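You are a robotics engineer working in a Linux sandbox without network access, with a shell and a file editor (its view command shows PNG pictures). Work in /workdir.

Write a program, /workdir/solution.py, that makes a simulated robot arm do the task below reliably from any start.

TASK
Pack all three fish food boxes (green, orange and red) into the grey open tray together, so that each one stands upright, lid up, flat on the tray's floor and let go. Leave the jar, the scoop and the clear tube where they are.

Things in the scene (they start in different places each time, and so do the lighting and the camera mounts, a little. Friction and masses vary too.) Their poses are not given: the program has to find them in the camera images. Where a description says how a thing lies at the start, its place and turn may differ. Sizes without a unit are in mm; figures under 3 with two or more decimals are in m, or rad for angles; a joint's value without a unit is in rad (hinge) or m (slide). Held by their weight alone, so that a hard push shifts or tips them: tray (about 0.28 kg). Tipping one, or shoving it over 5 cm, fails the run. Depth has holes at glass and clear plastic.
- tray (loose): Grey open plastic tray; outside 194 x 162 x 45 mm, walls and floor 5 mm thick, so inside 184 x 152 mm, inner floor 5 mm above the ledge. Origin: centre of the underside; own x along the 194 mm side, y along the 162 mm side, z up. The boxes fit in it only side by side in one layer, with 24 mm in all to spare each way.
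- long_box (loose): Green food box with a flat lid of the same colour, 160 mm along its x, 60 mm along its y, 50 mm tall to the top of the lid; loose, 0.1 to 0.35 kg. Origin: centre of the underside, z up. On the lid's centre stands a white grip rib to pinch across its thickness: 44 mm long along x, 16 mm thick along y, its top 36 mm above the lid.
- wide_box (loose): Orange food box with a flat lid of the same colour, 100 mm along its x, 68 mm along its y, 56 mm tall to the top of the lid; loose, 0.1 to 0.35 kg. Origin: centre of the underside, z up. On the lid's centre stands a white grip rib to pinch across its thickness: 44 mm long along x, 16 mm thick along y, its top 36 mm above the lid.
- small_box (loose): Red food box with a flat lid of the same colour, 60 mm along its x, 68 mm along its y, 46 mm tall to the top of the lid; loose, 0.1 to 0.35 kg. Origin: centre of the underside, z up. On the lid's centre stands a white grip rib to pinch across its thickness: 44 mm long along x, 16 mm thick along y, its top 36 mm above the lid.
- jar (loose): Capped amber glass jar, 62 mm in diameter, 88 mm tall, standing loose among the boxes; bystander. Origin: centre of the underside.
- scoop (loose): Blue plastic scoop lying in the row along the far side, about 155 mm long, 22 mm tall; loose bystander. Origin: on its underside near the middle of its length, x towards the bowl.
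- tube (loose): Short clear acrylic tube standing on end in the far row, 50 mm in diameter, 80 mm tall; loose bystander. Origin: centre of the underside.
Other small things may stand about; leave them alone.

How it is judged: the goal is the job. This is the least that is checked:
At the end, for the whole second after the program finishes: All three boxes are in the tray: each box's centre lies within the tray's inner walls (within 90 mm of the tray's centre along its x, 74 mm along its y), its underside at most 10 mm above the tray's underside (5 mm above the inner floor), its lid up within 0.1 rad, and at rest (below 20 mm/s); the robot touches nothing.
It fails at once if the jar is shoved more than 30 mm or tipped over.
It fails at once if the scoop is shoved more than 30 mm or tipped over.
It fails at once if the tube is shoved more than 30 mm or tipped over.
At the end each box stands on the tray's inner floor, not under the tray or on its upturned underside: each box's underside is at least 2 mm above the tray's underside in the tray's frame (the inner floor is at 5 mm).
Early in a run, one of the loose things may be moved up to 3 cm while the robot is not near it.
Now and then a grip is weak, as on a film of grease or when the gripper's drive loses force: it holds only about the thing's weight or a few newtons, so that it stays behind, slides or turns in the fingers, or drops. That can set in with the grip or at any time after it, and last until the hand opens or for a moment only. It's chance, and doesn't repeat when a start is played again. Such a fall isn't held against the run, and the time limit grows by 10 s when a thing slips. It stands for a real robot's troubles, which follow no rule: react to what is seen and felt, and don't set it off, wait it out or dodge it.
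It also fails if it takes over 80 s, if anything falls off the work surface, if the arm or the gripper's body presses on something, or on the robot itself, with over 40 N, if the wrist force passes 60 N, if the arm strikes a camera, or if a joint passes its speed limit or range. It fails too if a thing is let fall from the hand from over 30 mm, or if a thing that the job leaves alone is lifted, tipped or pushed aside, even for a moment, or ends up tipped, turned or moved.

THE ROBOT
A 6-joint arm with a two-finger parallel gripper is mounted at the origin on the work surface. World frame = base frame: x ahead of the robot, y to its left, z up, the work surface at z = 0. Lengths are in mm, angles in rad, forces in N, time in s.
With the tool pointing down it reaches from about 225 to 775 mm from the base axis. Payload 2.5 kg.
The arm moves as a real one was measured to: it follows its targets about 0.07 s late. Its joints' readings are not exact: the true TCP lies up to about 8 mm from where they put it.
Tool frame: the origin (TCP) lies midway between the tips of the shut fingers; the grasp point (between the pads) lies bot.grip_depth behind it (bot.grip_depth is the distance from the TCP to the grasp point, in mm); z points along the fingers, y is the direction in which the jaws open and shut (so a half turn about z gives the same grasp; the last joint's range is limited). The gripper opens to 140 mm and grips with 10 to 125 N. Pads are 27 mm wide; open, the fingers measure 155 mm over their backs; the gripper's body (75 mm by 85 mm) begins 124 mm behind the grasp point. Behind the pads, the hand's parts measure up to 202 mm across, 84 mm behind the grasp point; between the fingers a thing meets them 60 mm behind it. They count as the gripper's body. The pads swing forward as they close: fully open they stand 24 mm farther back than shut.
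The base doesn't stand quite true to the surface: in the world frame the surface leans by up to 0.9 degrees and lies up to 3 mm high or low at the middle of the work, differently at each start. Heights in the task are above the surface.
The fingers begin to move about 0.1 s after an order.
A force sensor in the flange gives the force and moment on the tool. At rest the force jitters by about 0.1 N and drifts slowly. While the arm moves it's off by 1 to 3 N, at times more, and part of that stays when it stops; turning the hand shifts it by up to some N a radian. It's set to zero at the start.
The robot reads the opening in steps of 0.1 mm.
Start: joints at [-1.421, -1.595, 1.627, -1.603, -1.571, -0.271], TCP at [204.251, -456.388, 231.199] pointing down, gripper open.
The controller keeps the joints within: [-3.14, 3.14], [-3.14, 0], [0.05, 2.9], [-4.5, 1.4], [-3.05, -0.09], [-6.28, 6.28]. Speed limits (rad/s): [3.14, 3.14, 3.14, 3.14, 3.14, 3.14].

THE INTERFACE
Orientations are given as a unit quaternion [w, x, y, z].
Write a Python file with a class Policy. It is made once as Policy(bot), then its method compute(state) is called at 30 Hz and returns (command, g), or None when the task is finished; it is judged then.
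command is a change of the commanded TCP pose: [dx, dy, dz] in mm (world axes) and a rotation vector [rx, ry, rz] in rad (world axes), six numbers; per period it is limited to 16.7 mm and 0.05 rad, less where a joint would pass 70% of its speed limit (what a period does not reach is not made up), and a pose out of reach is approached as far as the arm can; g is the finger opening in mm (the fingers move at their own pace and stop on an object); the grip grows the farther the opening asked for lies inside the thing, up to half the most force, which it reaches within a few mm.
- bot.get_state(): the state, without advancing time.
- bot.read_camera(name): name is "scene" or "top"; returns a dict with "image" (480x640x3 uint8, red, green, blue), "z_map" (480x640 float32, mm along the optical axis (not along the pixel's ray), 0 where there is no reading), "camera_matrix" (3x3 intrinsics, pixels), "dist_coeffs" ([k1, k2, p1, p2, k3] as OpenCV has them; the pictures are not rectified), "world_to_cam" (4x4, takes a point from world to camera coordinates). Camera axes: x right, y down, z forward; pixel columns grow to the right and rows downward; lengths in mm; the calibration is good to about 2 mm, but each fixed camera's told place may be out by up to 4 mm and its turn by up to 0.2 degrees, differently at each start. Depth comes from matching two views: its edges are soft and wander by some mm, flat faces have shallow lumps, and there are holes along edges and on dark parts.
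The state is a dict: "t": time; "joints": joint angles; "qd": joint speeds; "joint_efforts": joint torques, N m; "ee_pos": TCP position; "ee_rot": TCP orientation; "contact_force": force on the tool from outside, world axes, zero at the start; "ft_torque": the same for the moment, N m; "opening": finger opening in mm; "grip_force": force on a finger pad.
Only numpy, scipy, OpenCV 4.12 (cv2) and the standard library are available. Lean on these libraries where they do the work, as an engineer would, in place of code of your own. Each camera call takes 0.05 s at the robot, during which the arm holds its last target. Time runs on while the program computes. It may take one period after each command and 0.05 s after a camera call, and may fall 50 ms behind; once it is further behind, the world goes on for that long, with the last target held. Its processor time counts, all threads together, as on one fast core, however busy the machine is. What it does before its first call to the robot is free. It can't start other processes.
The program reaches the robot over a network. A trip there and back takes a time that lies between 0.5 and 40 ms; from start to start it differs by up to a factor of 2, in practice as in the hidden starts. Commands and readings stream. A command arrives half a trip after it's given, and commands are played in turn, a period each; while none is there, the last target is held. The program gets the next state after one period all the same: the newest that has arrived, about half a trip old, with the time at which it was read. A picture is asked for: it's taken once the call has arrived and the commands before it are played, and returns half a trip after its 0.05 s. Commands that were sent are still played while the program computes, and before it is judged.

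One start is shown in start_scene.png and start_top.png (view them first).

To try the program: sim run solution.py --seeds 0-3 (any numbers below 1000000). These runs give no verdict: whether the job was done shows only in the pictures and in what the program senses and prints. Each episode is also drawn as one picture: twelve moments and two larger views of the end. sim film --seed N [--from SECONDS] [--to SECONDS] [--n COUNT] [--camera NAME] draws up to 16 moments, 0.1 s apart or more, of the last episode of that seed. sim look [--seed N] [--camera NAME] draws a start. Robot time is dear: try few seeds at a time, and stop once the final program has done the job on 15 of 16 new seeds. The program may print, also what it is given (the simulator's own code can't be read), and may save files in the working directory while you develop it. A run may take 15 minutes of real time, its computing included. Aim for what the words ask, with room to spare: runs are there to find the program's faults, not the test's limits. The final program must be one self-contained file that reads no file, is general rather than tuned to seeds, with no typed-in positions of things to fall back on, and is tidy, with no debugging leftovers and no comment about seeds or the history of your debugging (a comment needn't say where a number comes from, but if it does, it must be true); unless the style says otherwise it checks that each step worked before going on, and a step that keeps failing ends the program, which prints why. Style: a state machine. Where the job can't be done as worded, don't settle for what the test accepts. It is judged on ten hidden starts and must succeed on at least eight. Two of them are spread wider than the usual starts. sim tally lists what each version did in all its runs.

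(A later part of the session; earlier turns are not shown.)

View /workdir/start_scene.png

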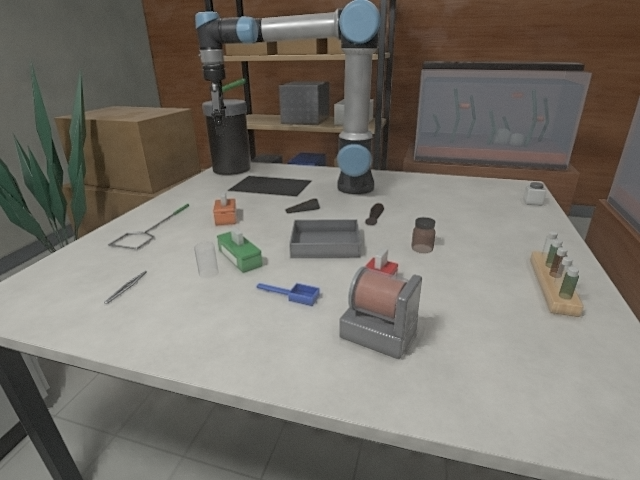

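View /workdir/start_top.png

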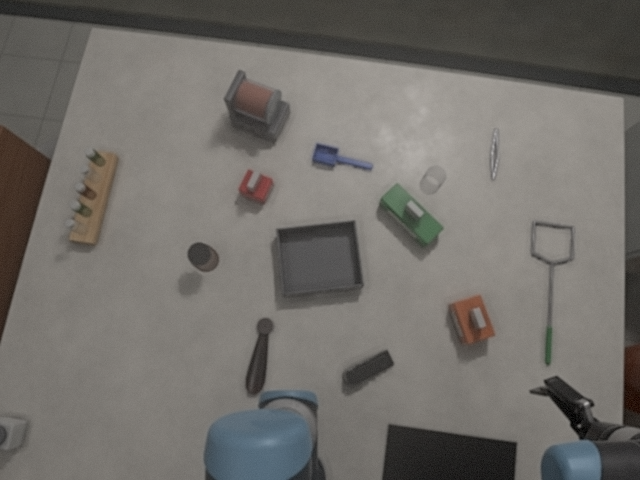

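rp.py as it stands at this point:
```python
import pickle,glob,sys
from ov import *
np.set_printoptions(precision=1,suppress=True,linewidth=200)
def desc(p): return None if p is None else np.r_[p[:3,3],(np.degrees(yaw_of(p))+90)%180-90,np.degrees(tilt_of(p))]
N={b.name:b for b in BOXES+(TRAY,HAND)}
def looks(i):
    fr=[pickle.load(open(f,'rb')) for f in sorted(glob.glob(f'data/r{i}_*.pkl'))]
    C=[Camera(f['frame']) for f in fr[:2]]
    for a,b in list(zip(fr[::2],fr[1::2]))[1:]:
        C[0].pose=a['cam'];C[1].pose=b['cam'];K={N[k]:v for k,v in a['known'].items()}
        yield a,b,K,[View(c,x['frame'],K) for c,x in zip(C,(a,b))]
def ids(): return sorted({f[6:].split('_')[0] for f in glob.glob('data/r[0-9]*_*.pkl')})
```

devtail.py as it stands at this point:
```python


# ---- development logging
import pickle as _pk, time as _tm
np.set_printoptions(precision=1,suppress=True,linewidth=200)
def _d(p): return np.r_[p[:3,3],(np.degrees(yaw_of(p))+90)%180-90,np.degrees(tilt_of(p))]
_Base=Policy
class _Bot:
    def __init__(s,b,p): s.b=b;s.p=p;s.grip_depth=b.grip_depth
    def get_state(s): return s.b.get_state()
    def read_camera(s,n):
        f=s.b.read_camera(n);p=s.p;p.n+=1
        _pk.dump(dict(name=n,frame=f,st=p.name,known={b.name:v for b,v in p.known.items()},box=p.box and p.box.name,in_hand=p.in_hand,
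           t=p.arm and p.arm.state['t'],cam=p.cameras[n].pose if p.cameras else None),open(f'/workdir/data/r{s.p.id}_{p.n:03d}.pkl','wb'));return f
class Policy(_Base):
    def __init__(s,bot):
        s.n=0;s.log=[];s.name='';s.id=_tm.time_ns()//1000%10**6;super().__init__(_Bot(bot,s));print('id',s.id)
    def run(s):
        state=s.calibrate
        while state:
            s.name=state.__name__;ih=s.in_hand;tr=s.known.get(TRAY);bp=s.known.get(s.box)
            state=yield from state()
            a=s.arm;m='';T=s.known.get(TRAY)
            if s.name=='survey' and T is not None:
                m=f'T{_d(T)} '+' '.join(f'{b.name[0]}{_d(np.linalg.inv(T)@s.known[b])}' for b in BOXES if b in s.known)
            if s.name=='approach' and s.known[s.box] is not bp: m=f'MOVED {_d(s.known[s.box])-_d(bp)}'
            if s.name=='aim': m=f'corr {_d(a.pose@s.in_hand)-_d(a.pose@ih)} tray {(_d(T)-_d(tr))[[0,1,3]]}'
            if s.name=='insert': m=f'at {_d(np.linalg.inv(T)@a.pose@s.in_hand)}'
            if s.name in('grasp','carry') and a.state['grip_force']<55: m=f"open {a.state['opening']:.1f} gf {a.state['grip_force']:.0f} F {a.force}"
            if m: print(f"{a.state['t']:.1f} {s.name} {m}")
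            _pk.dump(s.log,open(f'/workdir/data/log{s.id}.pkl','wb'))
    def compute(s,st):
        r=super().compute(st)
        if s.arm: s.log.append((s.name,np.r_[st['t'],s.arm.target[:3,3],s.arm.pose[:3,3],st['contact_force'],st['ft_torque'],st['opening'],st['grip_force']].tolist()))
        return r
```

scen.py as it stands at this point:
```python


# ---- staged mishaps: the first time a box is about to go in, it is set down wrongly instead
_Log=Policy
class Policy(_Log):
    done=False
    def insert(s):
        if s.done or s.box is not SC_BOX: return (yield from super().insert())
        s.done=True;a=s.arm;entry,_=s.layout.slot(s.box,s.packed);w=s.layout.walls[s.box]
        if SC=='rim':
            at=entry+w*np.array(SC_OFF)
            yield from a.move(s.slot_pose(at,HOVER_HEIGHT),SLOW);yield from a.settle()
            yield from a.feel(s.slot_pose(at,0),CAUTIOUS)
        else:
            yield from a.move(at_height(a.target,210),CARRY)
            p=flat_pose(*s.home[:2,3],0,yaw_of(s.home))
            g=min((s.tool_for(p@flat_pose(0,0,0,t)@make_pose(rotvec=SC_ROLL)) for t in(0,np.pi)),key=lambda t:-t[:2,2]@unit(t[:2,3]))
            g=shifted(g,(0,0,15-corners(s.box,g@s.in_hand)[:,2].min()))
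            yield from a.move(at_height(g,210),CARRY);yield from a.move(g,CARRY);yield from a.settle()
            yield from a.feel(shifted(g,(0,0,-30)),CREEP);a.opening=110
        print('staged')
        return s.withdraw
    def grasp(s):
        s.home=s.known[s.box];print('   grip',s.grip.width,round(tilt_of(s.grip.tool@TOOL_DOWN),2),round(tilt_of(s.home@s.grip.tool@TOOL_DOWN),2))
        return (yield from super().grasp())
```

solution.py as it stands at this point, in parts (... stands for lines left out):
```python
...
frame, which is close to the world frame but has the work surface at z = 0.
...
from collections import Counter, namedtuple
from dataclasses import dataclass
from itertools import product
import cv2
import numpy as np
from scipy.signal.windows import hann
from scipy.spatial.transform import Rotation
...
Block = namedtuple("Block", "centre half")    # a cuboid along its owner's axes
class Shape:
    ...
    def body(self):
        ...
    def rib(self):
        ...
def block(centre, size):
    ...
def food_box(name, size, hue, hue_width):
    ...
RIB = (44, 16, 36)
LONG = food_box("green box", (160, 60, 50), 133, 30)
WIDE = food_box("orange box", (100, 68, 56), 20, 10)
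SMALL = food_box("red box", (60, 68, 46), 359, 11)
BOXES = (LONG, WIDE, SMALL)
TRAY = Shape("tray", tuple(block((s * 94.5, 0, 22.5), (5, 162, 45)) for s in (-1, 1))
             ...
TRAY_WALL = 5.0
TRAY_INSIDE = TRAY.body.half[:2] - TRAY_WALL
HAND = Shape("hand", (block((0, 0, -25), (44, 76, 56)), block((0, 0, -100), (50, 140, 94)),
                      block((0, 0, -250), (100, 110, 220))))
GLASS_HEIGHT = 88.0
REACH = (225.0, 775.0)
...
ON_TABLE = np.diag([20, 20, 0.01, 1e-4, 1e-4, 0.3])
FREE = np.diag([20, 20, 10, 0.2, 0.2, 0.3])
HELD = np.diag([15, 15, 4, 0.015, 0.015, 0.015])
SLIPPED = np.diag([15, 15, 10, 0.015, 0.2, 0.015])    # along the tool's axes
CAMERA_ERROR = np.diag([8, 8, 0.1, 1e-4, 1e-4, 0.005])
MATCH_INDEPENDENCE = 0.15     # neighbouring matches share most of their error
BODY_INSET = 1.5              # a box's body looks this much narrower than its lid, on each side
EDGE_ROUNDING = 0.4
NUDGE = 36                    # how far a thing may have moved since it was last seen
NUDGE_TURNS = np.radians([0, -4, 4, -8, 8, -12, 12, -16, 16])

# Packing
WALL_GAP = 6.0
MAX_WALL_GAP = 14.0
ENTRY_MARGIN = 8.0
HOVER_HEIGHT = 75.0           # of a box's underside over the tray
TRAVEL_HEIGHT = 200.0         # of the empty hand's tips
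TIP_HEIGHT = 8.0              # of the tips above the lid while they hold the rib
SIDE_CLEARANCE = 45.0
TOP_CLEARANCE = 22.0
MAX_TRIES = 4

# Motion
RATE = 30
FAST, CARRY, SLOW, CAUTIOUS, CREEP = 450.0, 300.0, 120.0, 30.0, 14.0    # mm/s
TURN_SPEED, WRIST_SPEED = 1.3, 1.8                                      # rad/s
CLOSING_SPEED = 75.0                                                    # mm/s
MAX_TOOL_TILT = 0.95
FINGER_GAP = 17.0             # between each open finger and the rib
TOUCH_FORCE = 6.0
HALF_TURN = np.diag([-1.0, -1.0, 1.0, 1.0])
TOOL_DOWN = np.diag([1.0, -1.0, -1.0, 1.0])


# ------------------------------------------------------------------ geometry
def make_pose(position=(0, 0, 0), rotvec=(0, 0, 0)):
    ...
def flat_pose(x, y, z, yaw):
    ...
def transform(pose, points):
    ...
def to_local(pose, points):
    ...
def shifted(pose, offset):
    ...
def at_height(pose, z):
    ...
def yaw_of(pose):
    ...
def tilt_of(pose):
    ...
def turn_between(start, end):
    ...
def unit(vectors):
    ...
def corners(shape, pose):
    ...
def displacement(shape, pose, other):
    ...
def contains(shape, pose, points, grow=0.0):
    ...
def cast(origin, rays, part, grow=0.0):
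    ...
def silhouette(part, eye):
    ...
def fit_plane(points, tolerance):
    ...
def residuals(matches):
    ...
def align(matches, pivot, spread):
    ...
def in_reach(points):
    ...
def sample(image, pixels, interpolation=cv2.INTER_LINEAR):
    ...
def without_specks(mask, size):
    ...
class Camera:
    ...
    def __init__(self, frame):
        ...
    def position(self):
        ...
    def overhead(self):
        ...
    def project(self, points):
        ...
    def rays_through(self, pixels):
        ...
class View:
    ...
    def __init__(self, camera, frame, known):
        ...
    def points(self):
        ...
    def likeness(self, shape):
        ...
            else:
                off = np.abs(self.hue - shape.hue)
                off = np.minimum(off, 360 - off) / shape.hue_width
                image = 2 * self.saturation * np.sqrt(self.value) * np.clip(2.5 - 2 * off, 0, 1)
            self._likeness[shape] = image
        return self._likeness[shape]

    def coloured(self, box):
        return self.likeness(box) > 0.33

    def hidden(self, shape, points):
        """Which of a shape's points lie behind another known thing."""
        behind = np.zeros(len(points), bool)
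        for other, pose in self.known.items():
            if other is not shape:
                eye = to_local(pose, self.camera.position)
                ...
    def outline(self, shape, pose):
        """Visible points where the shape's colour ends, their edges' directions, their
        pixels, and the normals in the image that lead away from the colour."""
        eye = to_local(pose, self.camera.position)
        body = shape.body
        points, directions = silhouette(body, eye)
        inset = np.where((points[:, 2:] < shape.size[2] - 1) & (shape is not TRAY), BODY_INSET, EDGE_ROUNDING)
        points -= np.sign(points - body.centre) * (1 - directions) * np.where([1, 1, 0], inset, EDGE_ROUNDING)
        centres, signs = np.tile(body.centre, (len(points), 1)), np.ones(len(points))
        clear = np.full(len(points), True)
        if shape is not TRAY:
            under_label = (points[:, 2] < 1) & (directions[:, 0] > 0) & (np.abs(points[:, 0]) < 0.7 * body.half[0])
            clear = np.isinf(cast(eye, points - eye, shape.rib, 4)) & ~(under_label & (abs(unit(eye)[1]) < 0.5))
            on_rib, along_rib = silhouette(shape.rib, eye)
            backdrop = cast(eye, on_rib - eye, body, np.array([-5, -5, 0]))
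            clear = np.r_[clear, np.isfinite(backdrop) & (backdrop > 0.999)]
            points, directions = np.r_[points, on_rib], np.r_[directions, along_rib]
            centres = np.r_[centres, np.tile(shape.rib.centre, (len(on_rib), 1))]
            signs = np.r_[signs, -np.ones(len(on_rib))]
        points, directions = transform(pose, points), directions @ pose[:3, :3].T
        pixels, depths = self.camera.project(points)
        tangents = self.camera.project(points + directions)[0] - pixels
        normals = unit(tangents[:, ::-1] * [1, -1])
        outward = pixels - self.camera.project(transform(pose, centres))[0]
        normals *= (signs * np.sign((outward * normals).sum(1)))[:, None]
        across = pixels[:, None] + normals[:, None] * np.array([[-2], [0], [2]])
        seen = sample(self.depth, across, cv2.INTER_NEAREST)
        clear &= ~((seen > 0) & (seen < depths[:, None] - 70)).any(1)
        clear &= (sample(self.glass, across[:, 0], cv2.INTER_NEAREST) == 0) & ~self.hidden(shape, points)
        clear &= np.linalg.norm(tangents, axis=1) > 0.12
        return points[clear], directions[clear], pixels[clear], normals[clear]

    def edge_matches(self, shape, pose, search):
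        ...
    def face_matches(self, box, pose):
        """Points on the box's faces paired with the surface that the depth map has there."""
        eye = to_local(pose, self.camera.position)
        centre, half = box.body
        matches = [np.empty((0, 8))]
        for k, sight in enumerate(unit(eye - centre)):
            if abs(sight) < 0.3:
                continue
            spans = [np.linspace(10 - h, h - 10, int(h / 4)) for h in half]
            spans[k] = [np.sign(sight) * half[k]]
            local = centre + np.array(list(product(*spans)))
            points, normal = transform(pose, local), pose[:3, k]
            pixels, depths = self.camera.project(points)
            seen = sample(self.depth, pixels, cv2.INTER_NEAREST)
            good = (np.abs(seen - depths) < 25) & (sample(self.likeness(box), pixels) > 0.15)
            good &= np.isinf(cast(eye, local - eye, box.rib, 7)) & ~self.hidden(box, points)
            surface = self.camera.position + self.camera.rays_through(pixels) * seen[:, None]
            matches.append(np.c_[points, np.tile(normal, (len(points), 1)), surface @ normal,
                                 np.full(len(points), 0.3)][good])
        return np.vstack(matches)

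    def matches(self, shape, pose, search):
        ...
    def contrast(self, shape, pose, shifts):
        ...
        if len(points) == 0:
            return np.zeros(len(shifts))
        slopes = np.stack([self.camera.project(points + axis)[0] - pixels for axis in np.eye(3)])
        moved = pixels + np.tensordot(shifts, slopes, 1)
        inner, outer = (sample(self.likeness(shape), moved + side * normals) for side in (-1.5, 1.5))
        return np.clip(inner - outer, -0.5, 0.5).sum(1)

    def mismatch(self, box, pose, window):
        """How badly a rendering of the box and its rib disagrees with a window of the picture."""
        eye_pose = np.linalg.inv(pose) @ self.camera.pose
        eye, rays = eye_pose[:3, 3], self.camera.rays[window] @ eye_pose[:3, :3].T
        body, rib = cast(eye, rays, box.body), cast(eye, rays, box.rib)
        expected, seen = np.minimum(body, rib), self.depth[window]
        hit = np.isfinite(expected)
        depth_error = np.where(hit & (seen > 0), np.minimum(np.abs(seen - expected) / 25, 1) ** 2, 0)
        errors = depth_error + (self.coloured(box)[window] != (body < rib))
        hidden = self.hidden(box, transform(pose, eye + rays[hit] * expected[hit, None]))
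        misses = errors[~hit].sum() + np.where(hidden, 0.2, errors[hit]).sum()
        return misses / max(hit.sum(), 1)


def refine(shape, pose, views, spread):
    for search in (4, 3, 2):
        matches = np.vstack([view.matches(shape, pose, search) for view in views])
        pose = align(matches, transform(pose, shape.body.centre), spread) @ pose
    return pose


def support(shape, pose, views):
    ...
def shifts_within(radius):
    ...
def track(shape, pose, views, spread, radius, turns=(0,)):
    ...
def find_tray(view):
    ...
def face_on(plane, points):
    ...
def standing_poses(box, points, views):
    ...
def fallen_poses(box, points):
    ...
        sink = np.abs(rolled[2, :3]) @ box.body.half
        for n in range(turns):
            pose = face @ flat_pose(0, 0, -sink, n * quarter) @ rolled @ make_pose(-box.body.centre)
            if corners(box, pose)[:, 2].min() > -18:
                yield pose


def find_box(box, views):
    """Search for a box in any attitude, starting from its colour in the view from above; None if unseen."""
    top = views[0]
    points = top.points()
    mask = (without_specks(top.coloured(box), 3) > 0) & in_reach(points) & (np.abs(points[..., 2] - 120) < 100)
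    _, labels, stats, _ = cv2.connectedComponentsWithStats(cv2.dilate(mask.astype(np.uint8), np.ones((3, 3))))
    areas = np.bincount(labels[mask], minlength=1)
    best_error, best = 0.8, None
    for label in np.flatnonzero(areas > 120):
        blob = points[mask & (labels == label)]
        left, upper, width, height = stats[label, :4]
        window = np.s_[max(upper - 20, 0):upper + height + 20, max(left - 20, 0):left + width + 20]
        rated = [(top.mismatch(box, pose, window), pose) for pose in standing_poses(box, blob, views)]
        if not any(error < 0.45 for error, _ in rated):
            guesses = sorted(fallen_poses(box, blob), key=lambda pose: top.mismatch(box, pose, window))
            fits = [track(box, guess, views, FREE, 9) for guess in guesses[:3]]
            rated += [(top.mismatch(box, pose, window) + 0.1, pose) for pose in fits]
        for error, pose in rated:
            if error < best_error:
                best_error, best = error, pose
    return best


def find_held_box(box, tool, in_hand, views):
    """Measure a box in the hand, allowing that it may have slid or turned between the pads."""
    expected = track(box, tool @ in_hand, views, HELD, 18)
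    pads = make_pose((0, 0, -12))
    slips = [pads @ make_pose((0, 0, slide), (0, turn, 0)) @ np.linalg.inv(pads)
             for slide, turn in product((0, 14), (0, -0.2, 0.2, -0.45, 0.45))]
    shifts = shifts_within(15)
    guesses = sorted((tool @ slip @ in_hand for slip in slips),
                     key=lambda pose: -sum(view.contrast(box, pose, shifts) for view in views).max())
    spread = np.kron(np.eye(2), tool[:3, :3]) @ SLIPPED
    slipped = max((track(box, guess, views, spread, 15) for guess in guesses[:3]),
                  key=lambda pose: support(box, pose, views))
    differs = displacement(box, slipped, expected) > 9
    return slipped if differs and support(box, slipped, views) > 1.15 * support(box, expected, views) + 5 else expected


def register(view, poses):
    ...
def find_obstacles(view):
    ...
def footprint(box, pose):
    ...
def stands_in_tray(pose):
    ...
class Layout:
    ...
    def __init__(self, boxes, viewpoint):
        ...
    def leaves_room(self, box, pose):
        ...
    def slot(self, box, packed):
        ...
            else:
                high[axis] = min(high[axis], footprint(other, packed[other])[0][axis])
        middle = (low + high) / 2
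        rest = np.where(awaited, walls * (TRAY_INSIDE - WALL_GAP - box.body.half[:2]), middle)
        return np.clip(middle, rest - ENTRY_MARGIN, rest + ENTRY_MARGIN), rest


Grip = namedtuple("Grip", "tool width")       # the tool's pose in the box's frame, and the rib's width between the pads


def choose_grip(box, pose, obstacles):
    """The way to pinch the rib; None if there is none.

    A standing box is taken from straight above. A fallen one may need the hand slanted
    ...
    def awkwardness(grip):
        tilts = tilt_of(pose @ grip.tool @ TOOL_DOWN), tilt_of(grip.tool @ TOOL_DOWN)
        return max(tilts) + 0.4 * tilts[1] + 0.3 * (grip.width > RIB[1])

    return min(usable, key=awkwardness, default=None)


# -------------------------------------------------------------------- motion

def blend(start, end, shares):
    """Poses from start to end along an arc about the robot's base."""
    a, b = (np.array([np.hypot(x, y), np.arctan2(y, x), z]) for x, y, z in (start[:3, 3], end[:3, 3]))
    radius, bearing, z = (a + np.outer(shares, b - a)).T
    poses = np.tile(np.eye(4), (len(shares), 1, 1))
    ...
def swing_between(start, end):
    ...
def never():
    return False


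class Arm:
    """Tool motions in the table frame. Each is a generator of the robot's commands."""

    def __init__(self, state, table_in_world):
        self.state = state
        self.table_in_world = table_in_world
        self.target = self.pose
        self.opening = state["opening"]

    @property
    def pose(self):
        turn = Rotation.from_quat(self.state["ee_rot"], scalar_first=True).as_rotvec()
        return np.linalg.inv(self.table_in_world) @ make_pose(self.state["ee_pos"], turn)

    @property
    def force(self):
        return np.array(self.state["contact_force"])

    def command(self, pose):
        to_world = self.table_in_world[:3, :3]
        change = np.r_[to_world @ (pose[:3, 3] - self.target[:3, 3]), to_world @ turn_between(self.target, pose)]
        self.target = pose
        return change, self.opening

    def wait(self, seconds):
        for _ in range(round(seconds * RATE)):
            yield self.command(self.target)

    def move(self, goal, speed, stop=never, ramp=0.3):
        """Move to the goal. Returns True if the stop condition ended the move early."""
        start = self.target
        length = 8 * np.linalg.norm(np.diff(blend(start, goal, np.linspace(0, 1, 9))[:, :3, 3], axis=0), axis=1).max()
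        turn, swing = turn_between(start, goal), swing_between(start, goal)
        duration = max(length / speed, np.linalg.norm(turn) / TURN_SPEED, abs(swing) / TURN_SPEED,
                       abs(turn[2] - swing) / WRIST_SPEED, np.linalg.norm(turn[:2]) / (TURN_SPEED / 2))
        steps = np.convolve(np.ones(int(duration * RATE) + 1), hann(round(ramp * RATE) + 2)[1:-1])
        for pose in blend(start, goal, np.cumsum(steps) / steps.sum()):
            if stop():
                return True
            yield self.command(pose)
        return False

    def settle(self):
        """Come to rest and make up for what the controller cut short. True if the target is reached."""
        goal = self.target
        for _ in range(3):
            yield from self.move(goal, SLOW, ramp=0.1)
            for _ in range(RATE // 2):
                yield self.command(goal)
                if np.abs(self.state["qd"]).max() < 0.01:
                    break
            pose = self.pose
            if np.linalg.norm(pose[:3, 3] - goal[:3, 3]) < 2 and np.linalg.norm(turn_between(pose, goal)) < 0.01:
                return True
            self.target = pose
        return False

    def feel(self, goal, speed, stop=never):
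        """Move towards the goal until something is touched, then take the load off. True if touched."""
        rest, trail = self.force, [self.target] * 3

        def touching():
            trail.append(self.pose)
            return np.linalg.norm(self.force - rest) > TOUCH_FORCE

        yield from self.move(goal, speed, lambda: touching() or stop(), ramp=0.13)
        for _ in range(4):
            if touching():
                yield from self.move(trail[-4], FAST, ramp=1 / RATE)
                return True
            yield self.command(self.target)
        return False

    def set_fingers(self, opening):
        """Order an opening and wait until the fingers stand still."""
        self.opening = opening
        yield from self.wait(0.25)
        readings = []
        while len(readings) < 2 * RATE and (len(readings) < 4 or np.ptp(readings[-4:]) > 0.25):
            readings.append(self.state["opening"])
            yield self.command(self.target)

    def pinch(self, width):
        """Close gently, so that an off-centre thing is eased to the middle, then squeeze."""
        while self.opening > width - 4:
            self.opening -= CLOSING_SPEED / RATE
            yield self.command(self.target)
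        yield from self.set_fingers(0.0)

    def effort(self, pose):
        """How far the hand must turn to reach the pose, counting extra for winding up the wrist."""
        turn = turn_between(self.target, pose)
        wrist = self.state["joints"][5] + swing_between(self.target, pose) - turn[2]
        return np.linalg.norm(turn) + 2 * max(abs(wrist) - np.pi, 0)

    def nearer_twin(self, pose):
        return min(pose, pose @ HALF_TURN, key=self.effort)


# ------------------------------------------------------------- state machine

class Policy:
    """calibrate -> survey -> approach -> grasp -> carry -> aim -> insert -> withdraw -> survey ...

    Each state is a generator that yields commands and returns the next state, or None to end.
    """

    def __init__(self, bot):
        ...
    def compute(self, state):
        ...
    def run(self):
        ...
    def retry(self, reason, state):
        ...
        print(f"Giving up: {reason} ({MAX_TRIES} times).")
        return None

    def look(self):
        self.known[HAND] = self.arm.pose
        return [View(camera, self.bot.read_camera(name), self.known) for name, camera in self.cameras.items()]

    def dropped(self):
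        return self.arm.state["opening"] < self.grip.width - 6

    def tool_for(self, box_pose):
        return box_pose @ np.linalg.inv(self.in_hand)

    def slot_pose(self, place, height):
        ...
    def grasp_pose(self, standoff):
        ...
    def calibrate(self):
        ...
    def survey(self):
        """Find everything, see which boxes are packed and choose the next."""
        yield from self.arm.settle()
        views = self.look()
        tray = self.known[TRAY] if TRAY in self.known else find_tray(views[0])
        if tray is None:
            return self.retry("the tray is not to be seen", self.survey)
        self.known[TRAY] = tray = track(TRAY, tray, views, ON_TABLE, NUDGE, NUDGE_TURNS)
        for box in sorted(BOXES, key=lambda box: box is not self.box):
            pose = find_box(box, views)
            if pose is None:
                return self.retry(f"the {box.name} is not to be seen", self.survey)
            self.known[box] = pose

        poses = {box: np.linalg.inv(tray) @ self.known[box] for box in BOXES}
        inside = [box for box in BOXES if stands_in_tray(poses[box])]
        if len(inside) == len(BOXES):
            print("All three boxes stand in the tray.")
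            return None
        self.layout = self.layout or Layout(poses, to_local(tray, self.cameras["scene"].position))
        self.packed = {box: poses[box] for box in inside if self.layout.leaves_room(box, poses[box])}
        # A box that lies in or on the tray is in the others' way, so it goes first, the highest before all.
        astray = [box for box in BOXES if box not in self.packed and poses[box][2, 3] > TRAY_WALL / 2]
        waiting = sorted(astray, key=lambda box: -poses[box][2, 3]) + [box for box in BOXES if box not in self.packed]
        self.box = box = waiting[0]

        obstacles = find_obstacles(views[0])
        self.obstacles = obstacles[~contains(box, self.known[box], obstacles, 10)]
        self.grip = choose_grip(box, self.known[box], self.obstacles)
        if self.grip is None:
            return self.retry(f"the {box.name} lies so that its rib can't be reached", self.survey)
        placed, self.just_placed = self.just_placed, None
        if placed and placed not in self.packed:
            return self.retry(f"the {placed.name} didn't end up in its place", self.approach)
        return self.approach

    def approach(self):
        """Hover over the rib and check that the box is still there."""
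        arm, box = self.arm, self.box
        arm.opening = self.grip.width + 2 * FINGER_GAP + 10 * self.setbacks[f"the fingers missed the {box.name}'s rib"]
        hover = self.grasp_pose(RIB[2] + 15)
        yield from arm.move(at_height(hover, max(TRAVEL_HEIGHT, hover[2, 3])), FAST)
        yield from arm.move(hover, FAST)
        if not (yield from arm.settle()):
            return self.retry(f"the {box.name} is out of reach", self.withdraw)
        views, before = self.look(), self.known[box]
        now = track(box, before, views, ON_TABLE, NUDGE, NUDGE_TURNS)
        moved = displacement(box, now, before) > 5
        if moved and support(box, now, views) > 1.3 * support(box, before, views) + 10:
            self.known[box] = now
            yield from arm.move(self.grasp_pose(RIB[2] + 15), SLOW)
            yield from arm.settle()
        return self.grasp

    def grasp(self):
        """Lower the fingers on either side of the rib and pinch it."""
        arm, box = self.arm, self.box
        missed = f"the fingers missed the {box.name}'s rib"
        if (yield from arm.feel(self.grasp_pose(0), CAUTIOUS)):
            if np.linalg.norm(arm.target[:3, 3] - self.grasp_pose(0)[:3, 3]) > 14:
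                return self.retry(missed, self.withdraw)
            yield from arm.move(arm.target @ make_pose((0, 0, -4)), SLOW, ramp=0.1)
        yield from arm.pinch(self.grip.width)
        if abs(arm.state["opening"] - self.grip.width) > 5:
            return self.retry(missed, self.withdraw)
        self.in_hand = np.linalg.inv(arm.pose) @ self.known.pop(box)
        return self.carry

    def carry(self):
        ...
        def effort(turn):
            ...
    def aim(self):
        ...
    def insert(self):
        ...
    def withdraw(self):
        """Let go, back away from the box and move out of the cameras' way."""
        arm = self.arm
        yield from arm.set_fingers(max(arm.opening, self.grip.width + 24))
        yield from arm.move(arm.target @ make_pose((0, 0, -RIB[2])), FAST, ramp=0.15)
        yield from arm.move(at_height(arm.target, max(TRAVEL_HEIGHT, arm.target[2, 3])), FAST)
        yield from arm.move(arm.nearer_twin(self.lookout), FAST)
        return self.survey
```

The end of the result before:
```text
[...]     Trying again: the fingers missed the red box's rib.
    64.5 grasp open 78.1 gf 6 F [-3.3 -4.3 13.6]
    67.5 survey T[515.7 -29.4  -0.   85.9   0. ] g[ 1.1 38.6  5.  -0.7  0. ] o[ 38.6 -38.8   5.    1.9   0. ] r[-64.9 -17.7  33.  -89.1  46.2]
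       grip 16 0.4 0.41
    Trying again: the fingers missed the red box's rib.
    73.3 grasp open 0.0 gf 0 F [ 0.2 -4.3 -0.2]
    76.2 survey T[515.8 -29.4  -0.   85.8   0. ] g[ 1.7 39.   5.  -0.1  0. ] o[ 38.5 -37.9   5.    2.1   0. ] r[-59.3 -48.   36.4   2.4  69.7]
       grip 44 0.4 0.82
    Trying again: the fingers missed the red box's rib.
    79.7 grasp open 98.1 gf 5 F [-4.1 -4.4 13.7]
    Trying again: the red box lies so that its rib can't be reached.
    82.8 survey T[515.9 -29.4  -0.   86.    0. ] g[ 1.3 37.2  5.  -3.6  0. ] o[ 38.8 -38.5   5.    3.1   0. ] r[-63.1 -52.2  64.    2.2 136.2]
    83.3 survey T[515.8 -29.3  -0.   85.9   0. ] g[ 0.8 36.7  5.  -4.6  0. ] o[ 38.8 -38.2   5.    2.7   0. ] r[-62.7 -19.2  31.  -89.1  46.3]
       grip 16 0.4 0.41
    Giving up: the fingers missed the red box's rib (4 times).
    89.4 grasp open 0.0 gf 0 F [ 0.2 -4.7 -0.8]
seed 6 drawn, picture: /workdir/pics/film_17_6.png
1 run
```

```bash
cd /workdir; cat > t10.py <<'E'
from rp import *
rows=[]
for a,b,K,V in looks(sys.argv[1]):
    if a['st']=='survey' and a['t']>float(sys.argv[2]):
        x=N[a['box']];p=find_box(x,V);print(a['t'],desc(np.linalg.inv(K[TRAY])@p))
        rows.append(np.hstack([crop(v,q['frame'],x,p,5) for v,q in zip(V,(a,b))]))
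cv2.imwrite('pics/z.png',np.vstack(rows[:4]))
E
python3 t10.py 882657 60
```

View /workdir/pics/z.png

View /workdir/pics/film_16_3.png

```text
61.1833 [-59.2 -45.4  35.2   1.6  67.6]
67.45 [-65.  -17.6  33.  -89.1  46.2]
76.225 [-59.3 -48.   36.4   2.3  69.7]
82.7667 [-63.  -52.4  64.    2.3 136.2]
83.3167 [-62.7 -19.   31.  -89.2  46.3]
```

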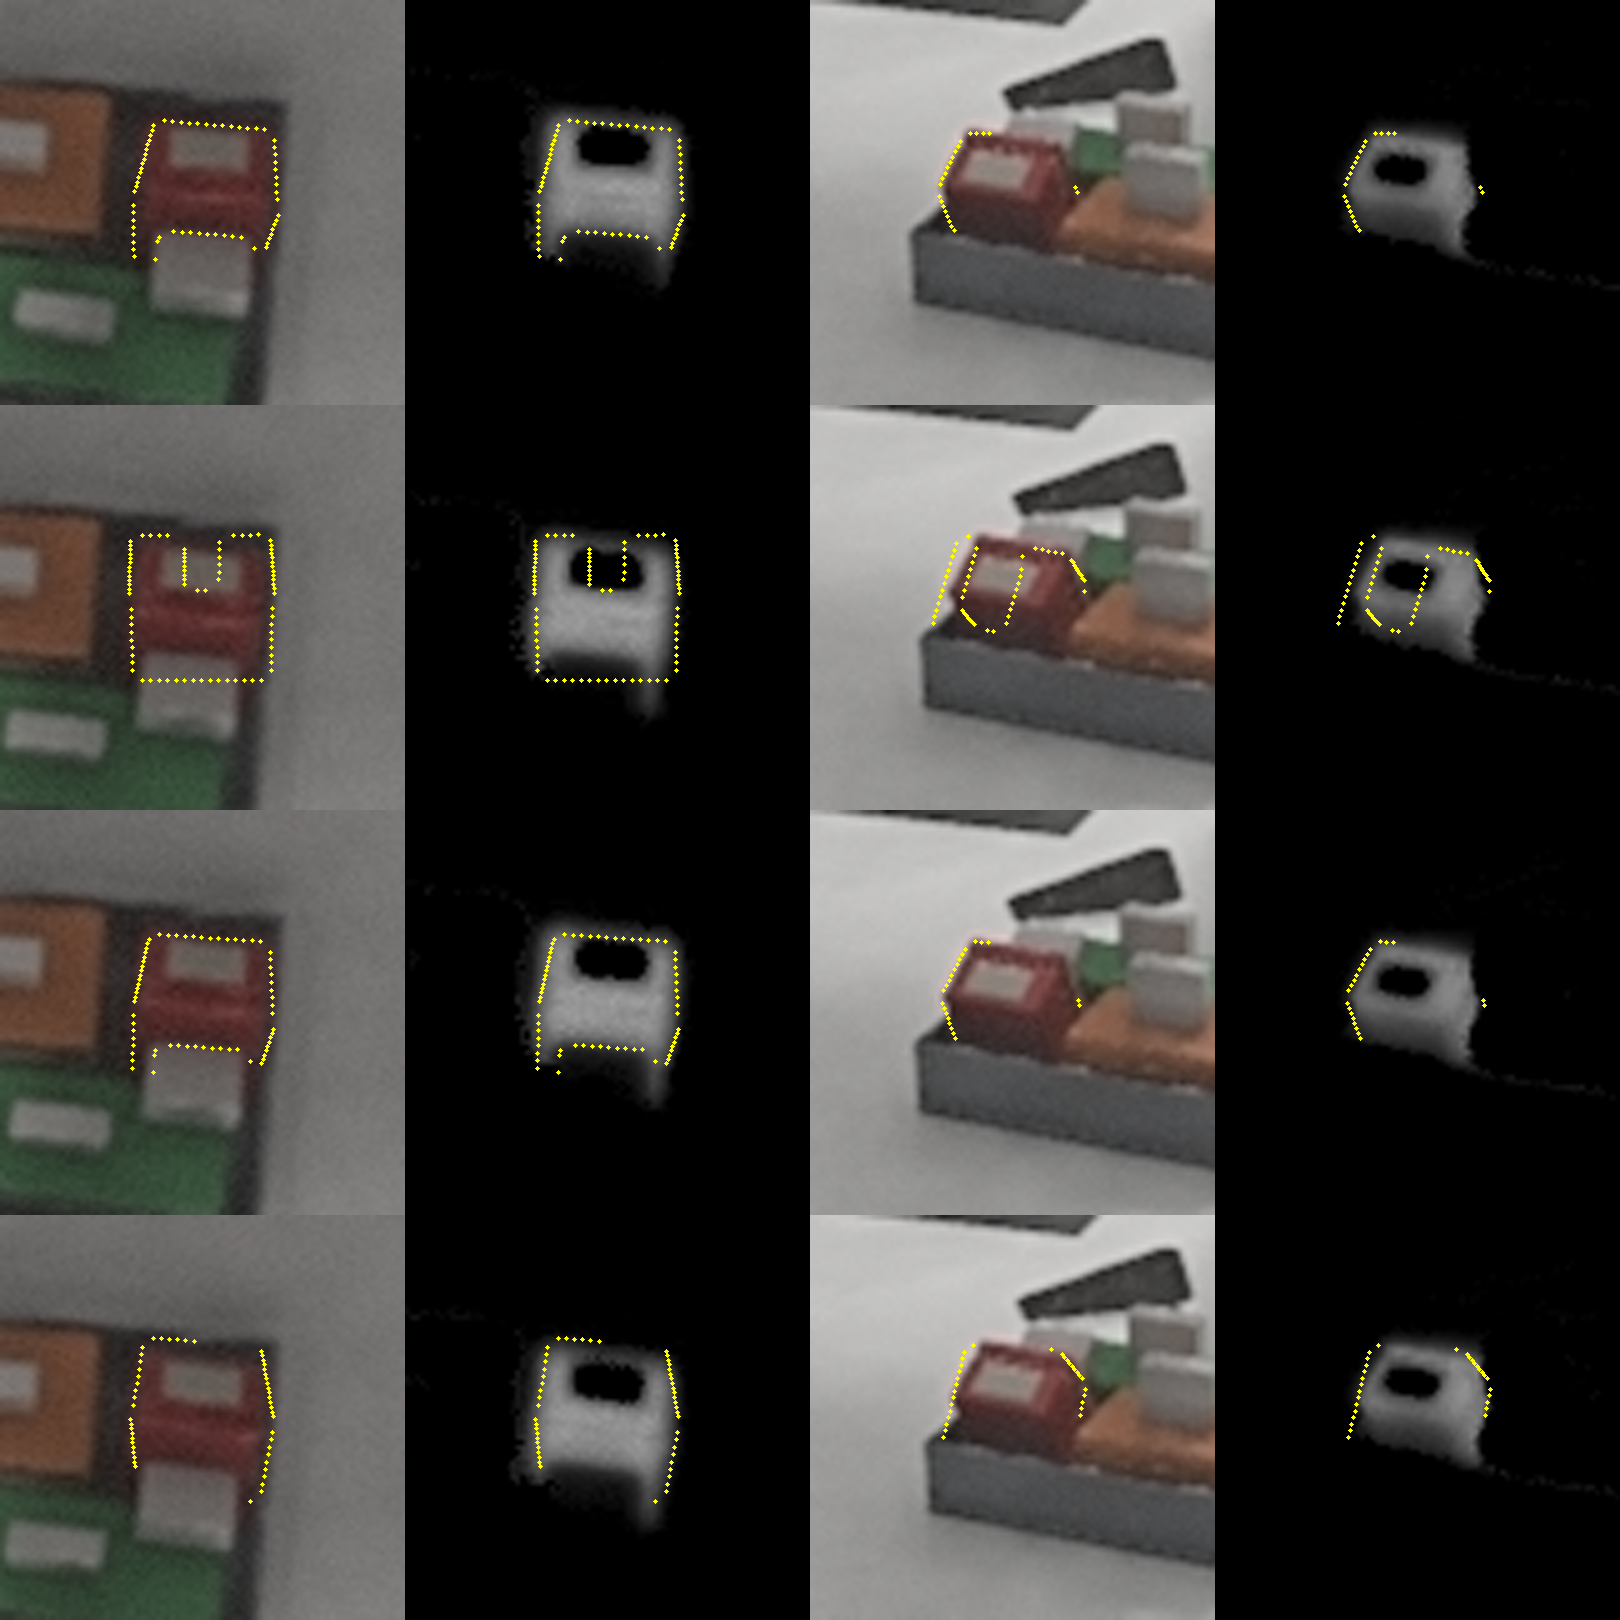

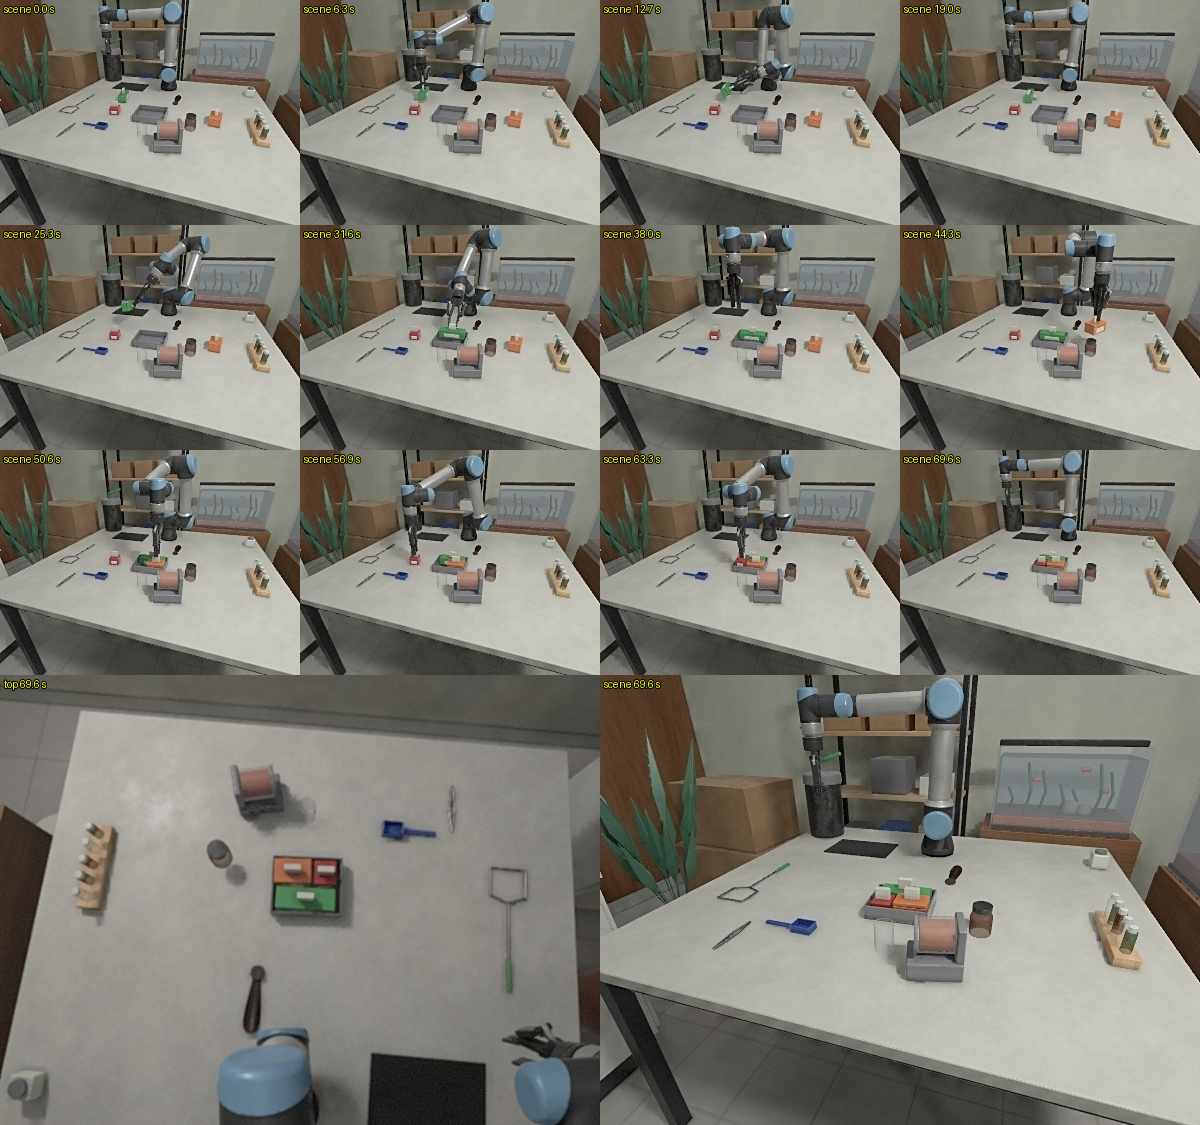

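```bash
cd /workdir; python3 - <<'E'
s=open('solution.py').read()
def rep(a,b):
    global s
    assert s.count(a)==1,a
    s=s.replace(a,b)
rep('''    def coloured(self, box):
        return self.likeness(box) > 0.33

''','')
a=s.index("    def mismatch(");b=s.index("def refine(")
s=s[:a]+'''    def mismatch(self, box, pose, window, threshold):
        """How badly a rendering of the box, with its rib and labels, disagrees with a window of the picture."""
        eye_pose = np.linalg.inv(pose) @ self.camera.pose
        eye, rays = eye_pose[:3, 3], self.camera.rays[window] @ eye_pose[:3, :3].T
        body, rib = cast(eye, rays, box.body), cast(eye, rays, box.rib)
        hit = np.isfinite(np.minimum(body, rib))
        expected, seen = np.minimum(body, rib)[hit], self.depth[window][hit]
        surface = eye + rays[hit] * expected[:, None]
        white = (rib < body)[hit] | on_label(box, surface)
        coloured = self.likeness(box)[window] > threshold
        errors = np.where(seen > 0, np.minimum(np.abs(seen - expected) / 20, 1) ** 2, 0.2) + (coloured[hit] == white)
        errors[self.hidden(box, transform(pose, surface))] = 0.3
        return (errors.sum() + coloured[~hit].sum()) / max(hit.sum(), 1)


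def on_label(box, points):
    """Which points of the box's surface lie on the white labels of its two y faces."""
    x, y, z = (np.abs(points) / [*box.body.half[:2], box.size[2]]).T
    return (x < LABEL_SHARE) & (y > 0.999) & (z > 0.1) & (z < 0.6)


'''+s[b:]
rep("(np.abs(points[:, 0]) < 0.7 * body.half[0])","(np.abs(points[:, 0]) < LABEL_SHARE * body.half[0] + 2)")
rep("            under_label = (points[:, 2] < 1) & (directions[:, 0] > 0) & (","            under_label = (points[:, 2] < 1) & (")
rep("EDGE_ROUNDING = 0.4\n","EDGE_ROUNDING = 0.4\nLABEL_SHARE = 0.64            # of a box's length that its labels cover\nFAINT_COLOUR = 0.16           # the least likeness that counts as a box's colour\n")
rep("pixels) > 0.15)","pixels) > FAINT_COLOUR)")
a=s.index("def find_box(");b=s.index("def find_held_box(")
s=s[:a]+'''def colour_blobs(box, view):
    """Raised patches of the box's colour, the strongest first: their points, a window
    around them and the likeness at their edge."""
    points, likeness = view.points(), view.likeness(box)
    raised = in_reach(points) & (points[..., 2] > 20) & (points[..., 2] < 220)
    mask = (without_specks(likeness > FAINT_COLOUR, 3) > 0) & raised
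    _, labels, stats, _ = cv2.connectedComponentsWithStats(cv2.dilate(mask.astype(np.uint8), np.ones((3, 3))))
    for label in np.argsort(-np.bincount(labels[mask], likeness[mask], minlength=1))[:3]:
        blob = mask & (labels == label)
        if blob.sum() > 120:
            threshold = 0.45 * np.percentile(likeness[blob], 75)
            left, upper, width, height = stats[label, :4]
            window = np.s_[max(upper - 20, 0):upper + height + 20, max(left - 20, 0):left + width + 20]
            yield points[blob & (likeness > threshold)], window, threshold


def find_box(box, views):
    """Search for a box in any attitude, starting from its colour in the view from above; None if unseen."""
    rated = []
    for points, window, threshold in colour_blobs(box, views[0]):
        def mismatch(pose):
            return views[0].mismatch(box, pose, window, threshold)

        rated += [(mismatch(pose), pose) for pose in standing_poses(box, points, views)]
        if any(error < 0.5 for error, _ in rated):
            break
        guesses = sorted(fallen_poses(box, points), key=mismatch)[:5]
        fits = [refine(box, track(box, guess, views, FREE, 12), views, FREE) for guess in guesses]
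        rated += [(mismatch(pose) + 0.1, pose) for pose in fits]
    error, pose = min(rated, key=lambda entry: entry[0], default=(np.inf, None))
    return pose if error < 0.85 else None


'''+s[b:]
a=s.index("Grip = namedtuple");b=s.index("# -------------------------------------------------------------------- motion")
s=s[:a]+'''# The tool's pose in the box's frame, the rib's width between the pads, and the opening on the way in.
Grip = namedtuple("Grip", "tool width opening")


def choose_grip(box, known, obstacles):
    """The way to pinch the rib; None if there is none.

    A standing box is taken from straight above. A fallen one may need the hand slanted
    against its lid, or the rib pinched along its length.
    """
    pose = known[box]
    grips = []
    for gap, (turn, width), slant, height in product(FINGER_GAPS, ((0, RIB[1]), (np.pi / 2, RIB[0])),
                                                     (0, -0.3, 0.3, -0.6, 0.6, -0.85, 0.85), (0, 8)):
        tips = flat_pose(0, 0, box.size[2] + TIP_HEIGHT + 12 * abs(slant) + height, turn)
        grips.append(Grip(tips @ make_pose(rotvec=(0, slant, 0)) @ TOOL_DOWN, width, width + 2 * gap))
    if tilt_of(pose) < 0.02:
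        return grips[0]

    def is_free(grip):
        tool = pose @ grip.tool
        across = [side * (grip.opening / 2 + thickness) for side in (-1, 1) for thickness in (0, 10)]
        fingers = transform(tool, np.array(list(product((-14, 0, 14), across, range(0, -90, -8)))))
        return (tilt_of(tool @ TOOL_DOWN) < MAX_TOOL_TILT and fingers[:, 2].min() > 3
                and contains(HAND, tool, obstacles, -5).sum() < 25
                and not any(contains(shape, known[shape], fingers).any() for shape in (TRAY, *BOXES) if shape is not box))

    def awkwardness(grip):
        tilts = tilt_of(pose @ grip.tool @ TOOL_DOWN), tilt_of(grip.tool @ TOOL_DOWN)
        return (max(tilts) + 0.4 * tilts[1] + 0.3 * (grip.width > RIB[1])
                + 0.01 * (grip.tool[2, 3] - grip.opening + grip.width))

    return next(filter(is_free, sorted(grips, key=awkwardness)), None)


'''+s[b:]
rep("FINGER_GAP = 17.0             # between each open finger and the rib","FINGER_GAPS = (18.0, 9.0)     # between each open finger and the rib: as a rule, and where room is short\nFIRM_GRIP = 25.0              # N")
rep("self.grip.width + 2 * FINGER_GAP + 10 *","self.grip.opening + 8 *")
rep("choose_grip(box, self.known[box], self.obstacles)","choose_grip(box, self.known, self.obstacles)")
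rep("max(arm.opening, self.grip.width + 24)","max(arm.opening, self.grip.width + 2 * FINGER_GAPS[1] + 6)")
rep('''        yield from arm.pinch(self.grip.width)
        if abs(arm.state["opening"] - self.grip.width) > 5:
            return self.retry(missed, self.withdraw)
''','''        return self.pinch

    def pinch(self):
        """Close on the rib and check that it is held firmly."""
        arm, box = self.arm, self.box
        yield from arm.squeeze(self.grip.width)
        if abs(arm.state["opening"] - self.grip.width) > 5:
            return self.retry(self.missed, self.withdraw)
        if arm.state["grip_force"] < FIRM_GRIP:
            yield from arm.set_fingers(self.grip.opening)
            return self.retry(f"the grip on the {box.name} is weak", self.pinch)
''')
rep('''        """Lower the fingers on either side of the rib and pinch it."""
        arm, box = self.arm, self.box
        missed = f"the fingers missed the {box.name}'s rib"
''','''        """Lower the fingers on either side of the rib. A touch near the end is the lid."""
        arm = self.arm
''')
rep("self.retry(missed, self.withdraw)","self.retry(self.missed, self.withdraw)")
rep('''self.setbacks[f"the fingers missed the {box.name}'s rib"]''',"self.setbacks[self.missed]")
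rep('''    def dropped(self):''','''    @property
    def missed(self):
        return f"the fingers missed the {self.box.name}'s rib"

    def dropped(self):''')
rep("    def pinch(self, width):","    def squeeze(self, width):")
rep("    def grasp(self):","    def descend(self):");rep("return self.grasp\n","return self.descend\n")
rep("approach -> grasp -> carry -> aim -> insert -> withdraw -> survey ...","approach -> descend -> pinch -> carry -> aim -> insert -> withdraw -> survey")
open('solution.py','w').write(s)
E
sed -i "s/in('grasp','carry')/in('pinch','carry')/" devtail.py; sed -i 's/def grasp(s)/def descend(s)/;s/super().grasp()/super().descend()/' scen.py
cat > t11.py <<'E'
from rp import *
import time
_m=View.mismatch;L=[]
def mm(s,*a): e=_m(s,*a);L.append(round(float(e),2));return e
View.mismatch=mm
for i in ids():
    for a,b,K,V in looks(i):
        if a['st']!='survey' or TRAY not in K:continue
        o=[]
        for x in sorted(BOXES,key=lambda x:x.name!=a['box']):
            L.clear();p=find_box(x,V)
            if p is not None:K[x]=p
            o.append(f"{x.name[0]} {min(L):.2f}"+(f" {desc(np.linalg.inv(K[TRAY])@p)} {L[-5:]}" if p is not None and tilt_of(p)>.02 else '' if p is not None else 'NONE'))
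            if p is not None and tilt_of(p)>.02 and len(K)==5:
                ob=find_obstacles(V[0]);g=choose_grip(x,K,ob[~contains(x,p,ob,10)]);o.append(str(g and (g.width,g.opening,round(tilt_of(g.tool@TOOL_DOWN),2))))
        print(i,round(a['t']),*o)
E
python3 t11.py
```

```text
325790 14 g 0.18 o 0.30 r 0.27
325790 30 o 0.29 g 0.21 r 0.27
325790 44 r 0.35 g 0.21 o 0.32
331570 16 g 0.23 o 0.23 r 0.38
331570 22 o 0.22 g 0.25 r 0.35
331570 34 o 0.40 g 0.24 r 0.36
331570 48 r 0.41 g 0.22 o 0.42
472740 16 g 0.24 o 0.27 r 0.29
472740 30 o 0.28 g 0.23 r 0.31
472740 45 r 0.41 g 0.24 o 0.33
637154 15 g 0.19 o 0.21 r 0.27
637154 31 o 0.22 g 0.18 r 0.25
637154 45 r 0.40 g 0.20 o 0.28
684395 18 g 0.25 o 0.26 r 0.27
684395 33 o 0.30 g 0.27 r 0.25
684395 48 o 0.25 g 0.23 r 0.26
684395 65 r 0.30 g 0.24 o 0.28
842153 18 g 0.28 [-261.   240.6   29.3  -77.    89.3] [0.28, 0.65, 0.61, 1.68, 1.53] (44, 80.0, np.float64(0.85)) o 0.26 r 0.28
842153 36 g 0.20 o 0.33 r 0.26
842153 53 o 0.33 g 0.20 r 0.26
842153 68 r 0.36 g 0.23 o 0.40
882657 17 g 0.21 o 0.26 r 0.30
882657 33 o 0.31 g 0.22 r 0.27
882657 41 r 0.26 g 0.21 o 0.32
882657 48 r 0.29 g 0.23 o 0.29
882657 61 r 0.32 [-58.6 -45.   34.9   4.9  67.4] [0.32, 0.67, 0.87, 0.86, 0.89] (44, 62.0, np.float64(0.6)) g 0.21 o 0.34
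882657 67 r 0.62 [-61.6 -14.1  25.2   3.7  41.8] [0.62, 0.67, 0.8, 0.85, 0.67] (16, 52.0, np.float64(0.0)) g 0.35 o 0.40
882657 76 r 0.35 [-58.1 -48.3  37.1   5.2  70.6] [0.62, 0.79, 0.8, 0.62, 0.35] (44, 62.0, np.float64(0.85)) g 0.25 o 0.30
882657 83 r 0.66 [-60.8 -15.4  26.3   1.1  42. ] [0.66, 0.73, 0.78, 0.78, 0.68] (16, 52.0, np.float64(0.0)) g 0.31 o 0.31
882657 83 r 0.64 [-61.2 -16.7  31.8  89.5  47.7] [0.64, 0.67, 0.82, 0.76, 0.75] (16, 52.0, np.float64(0.3)) g 0.33 o 0.30
```

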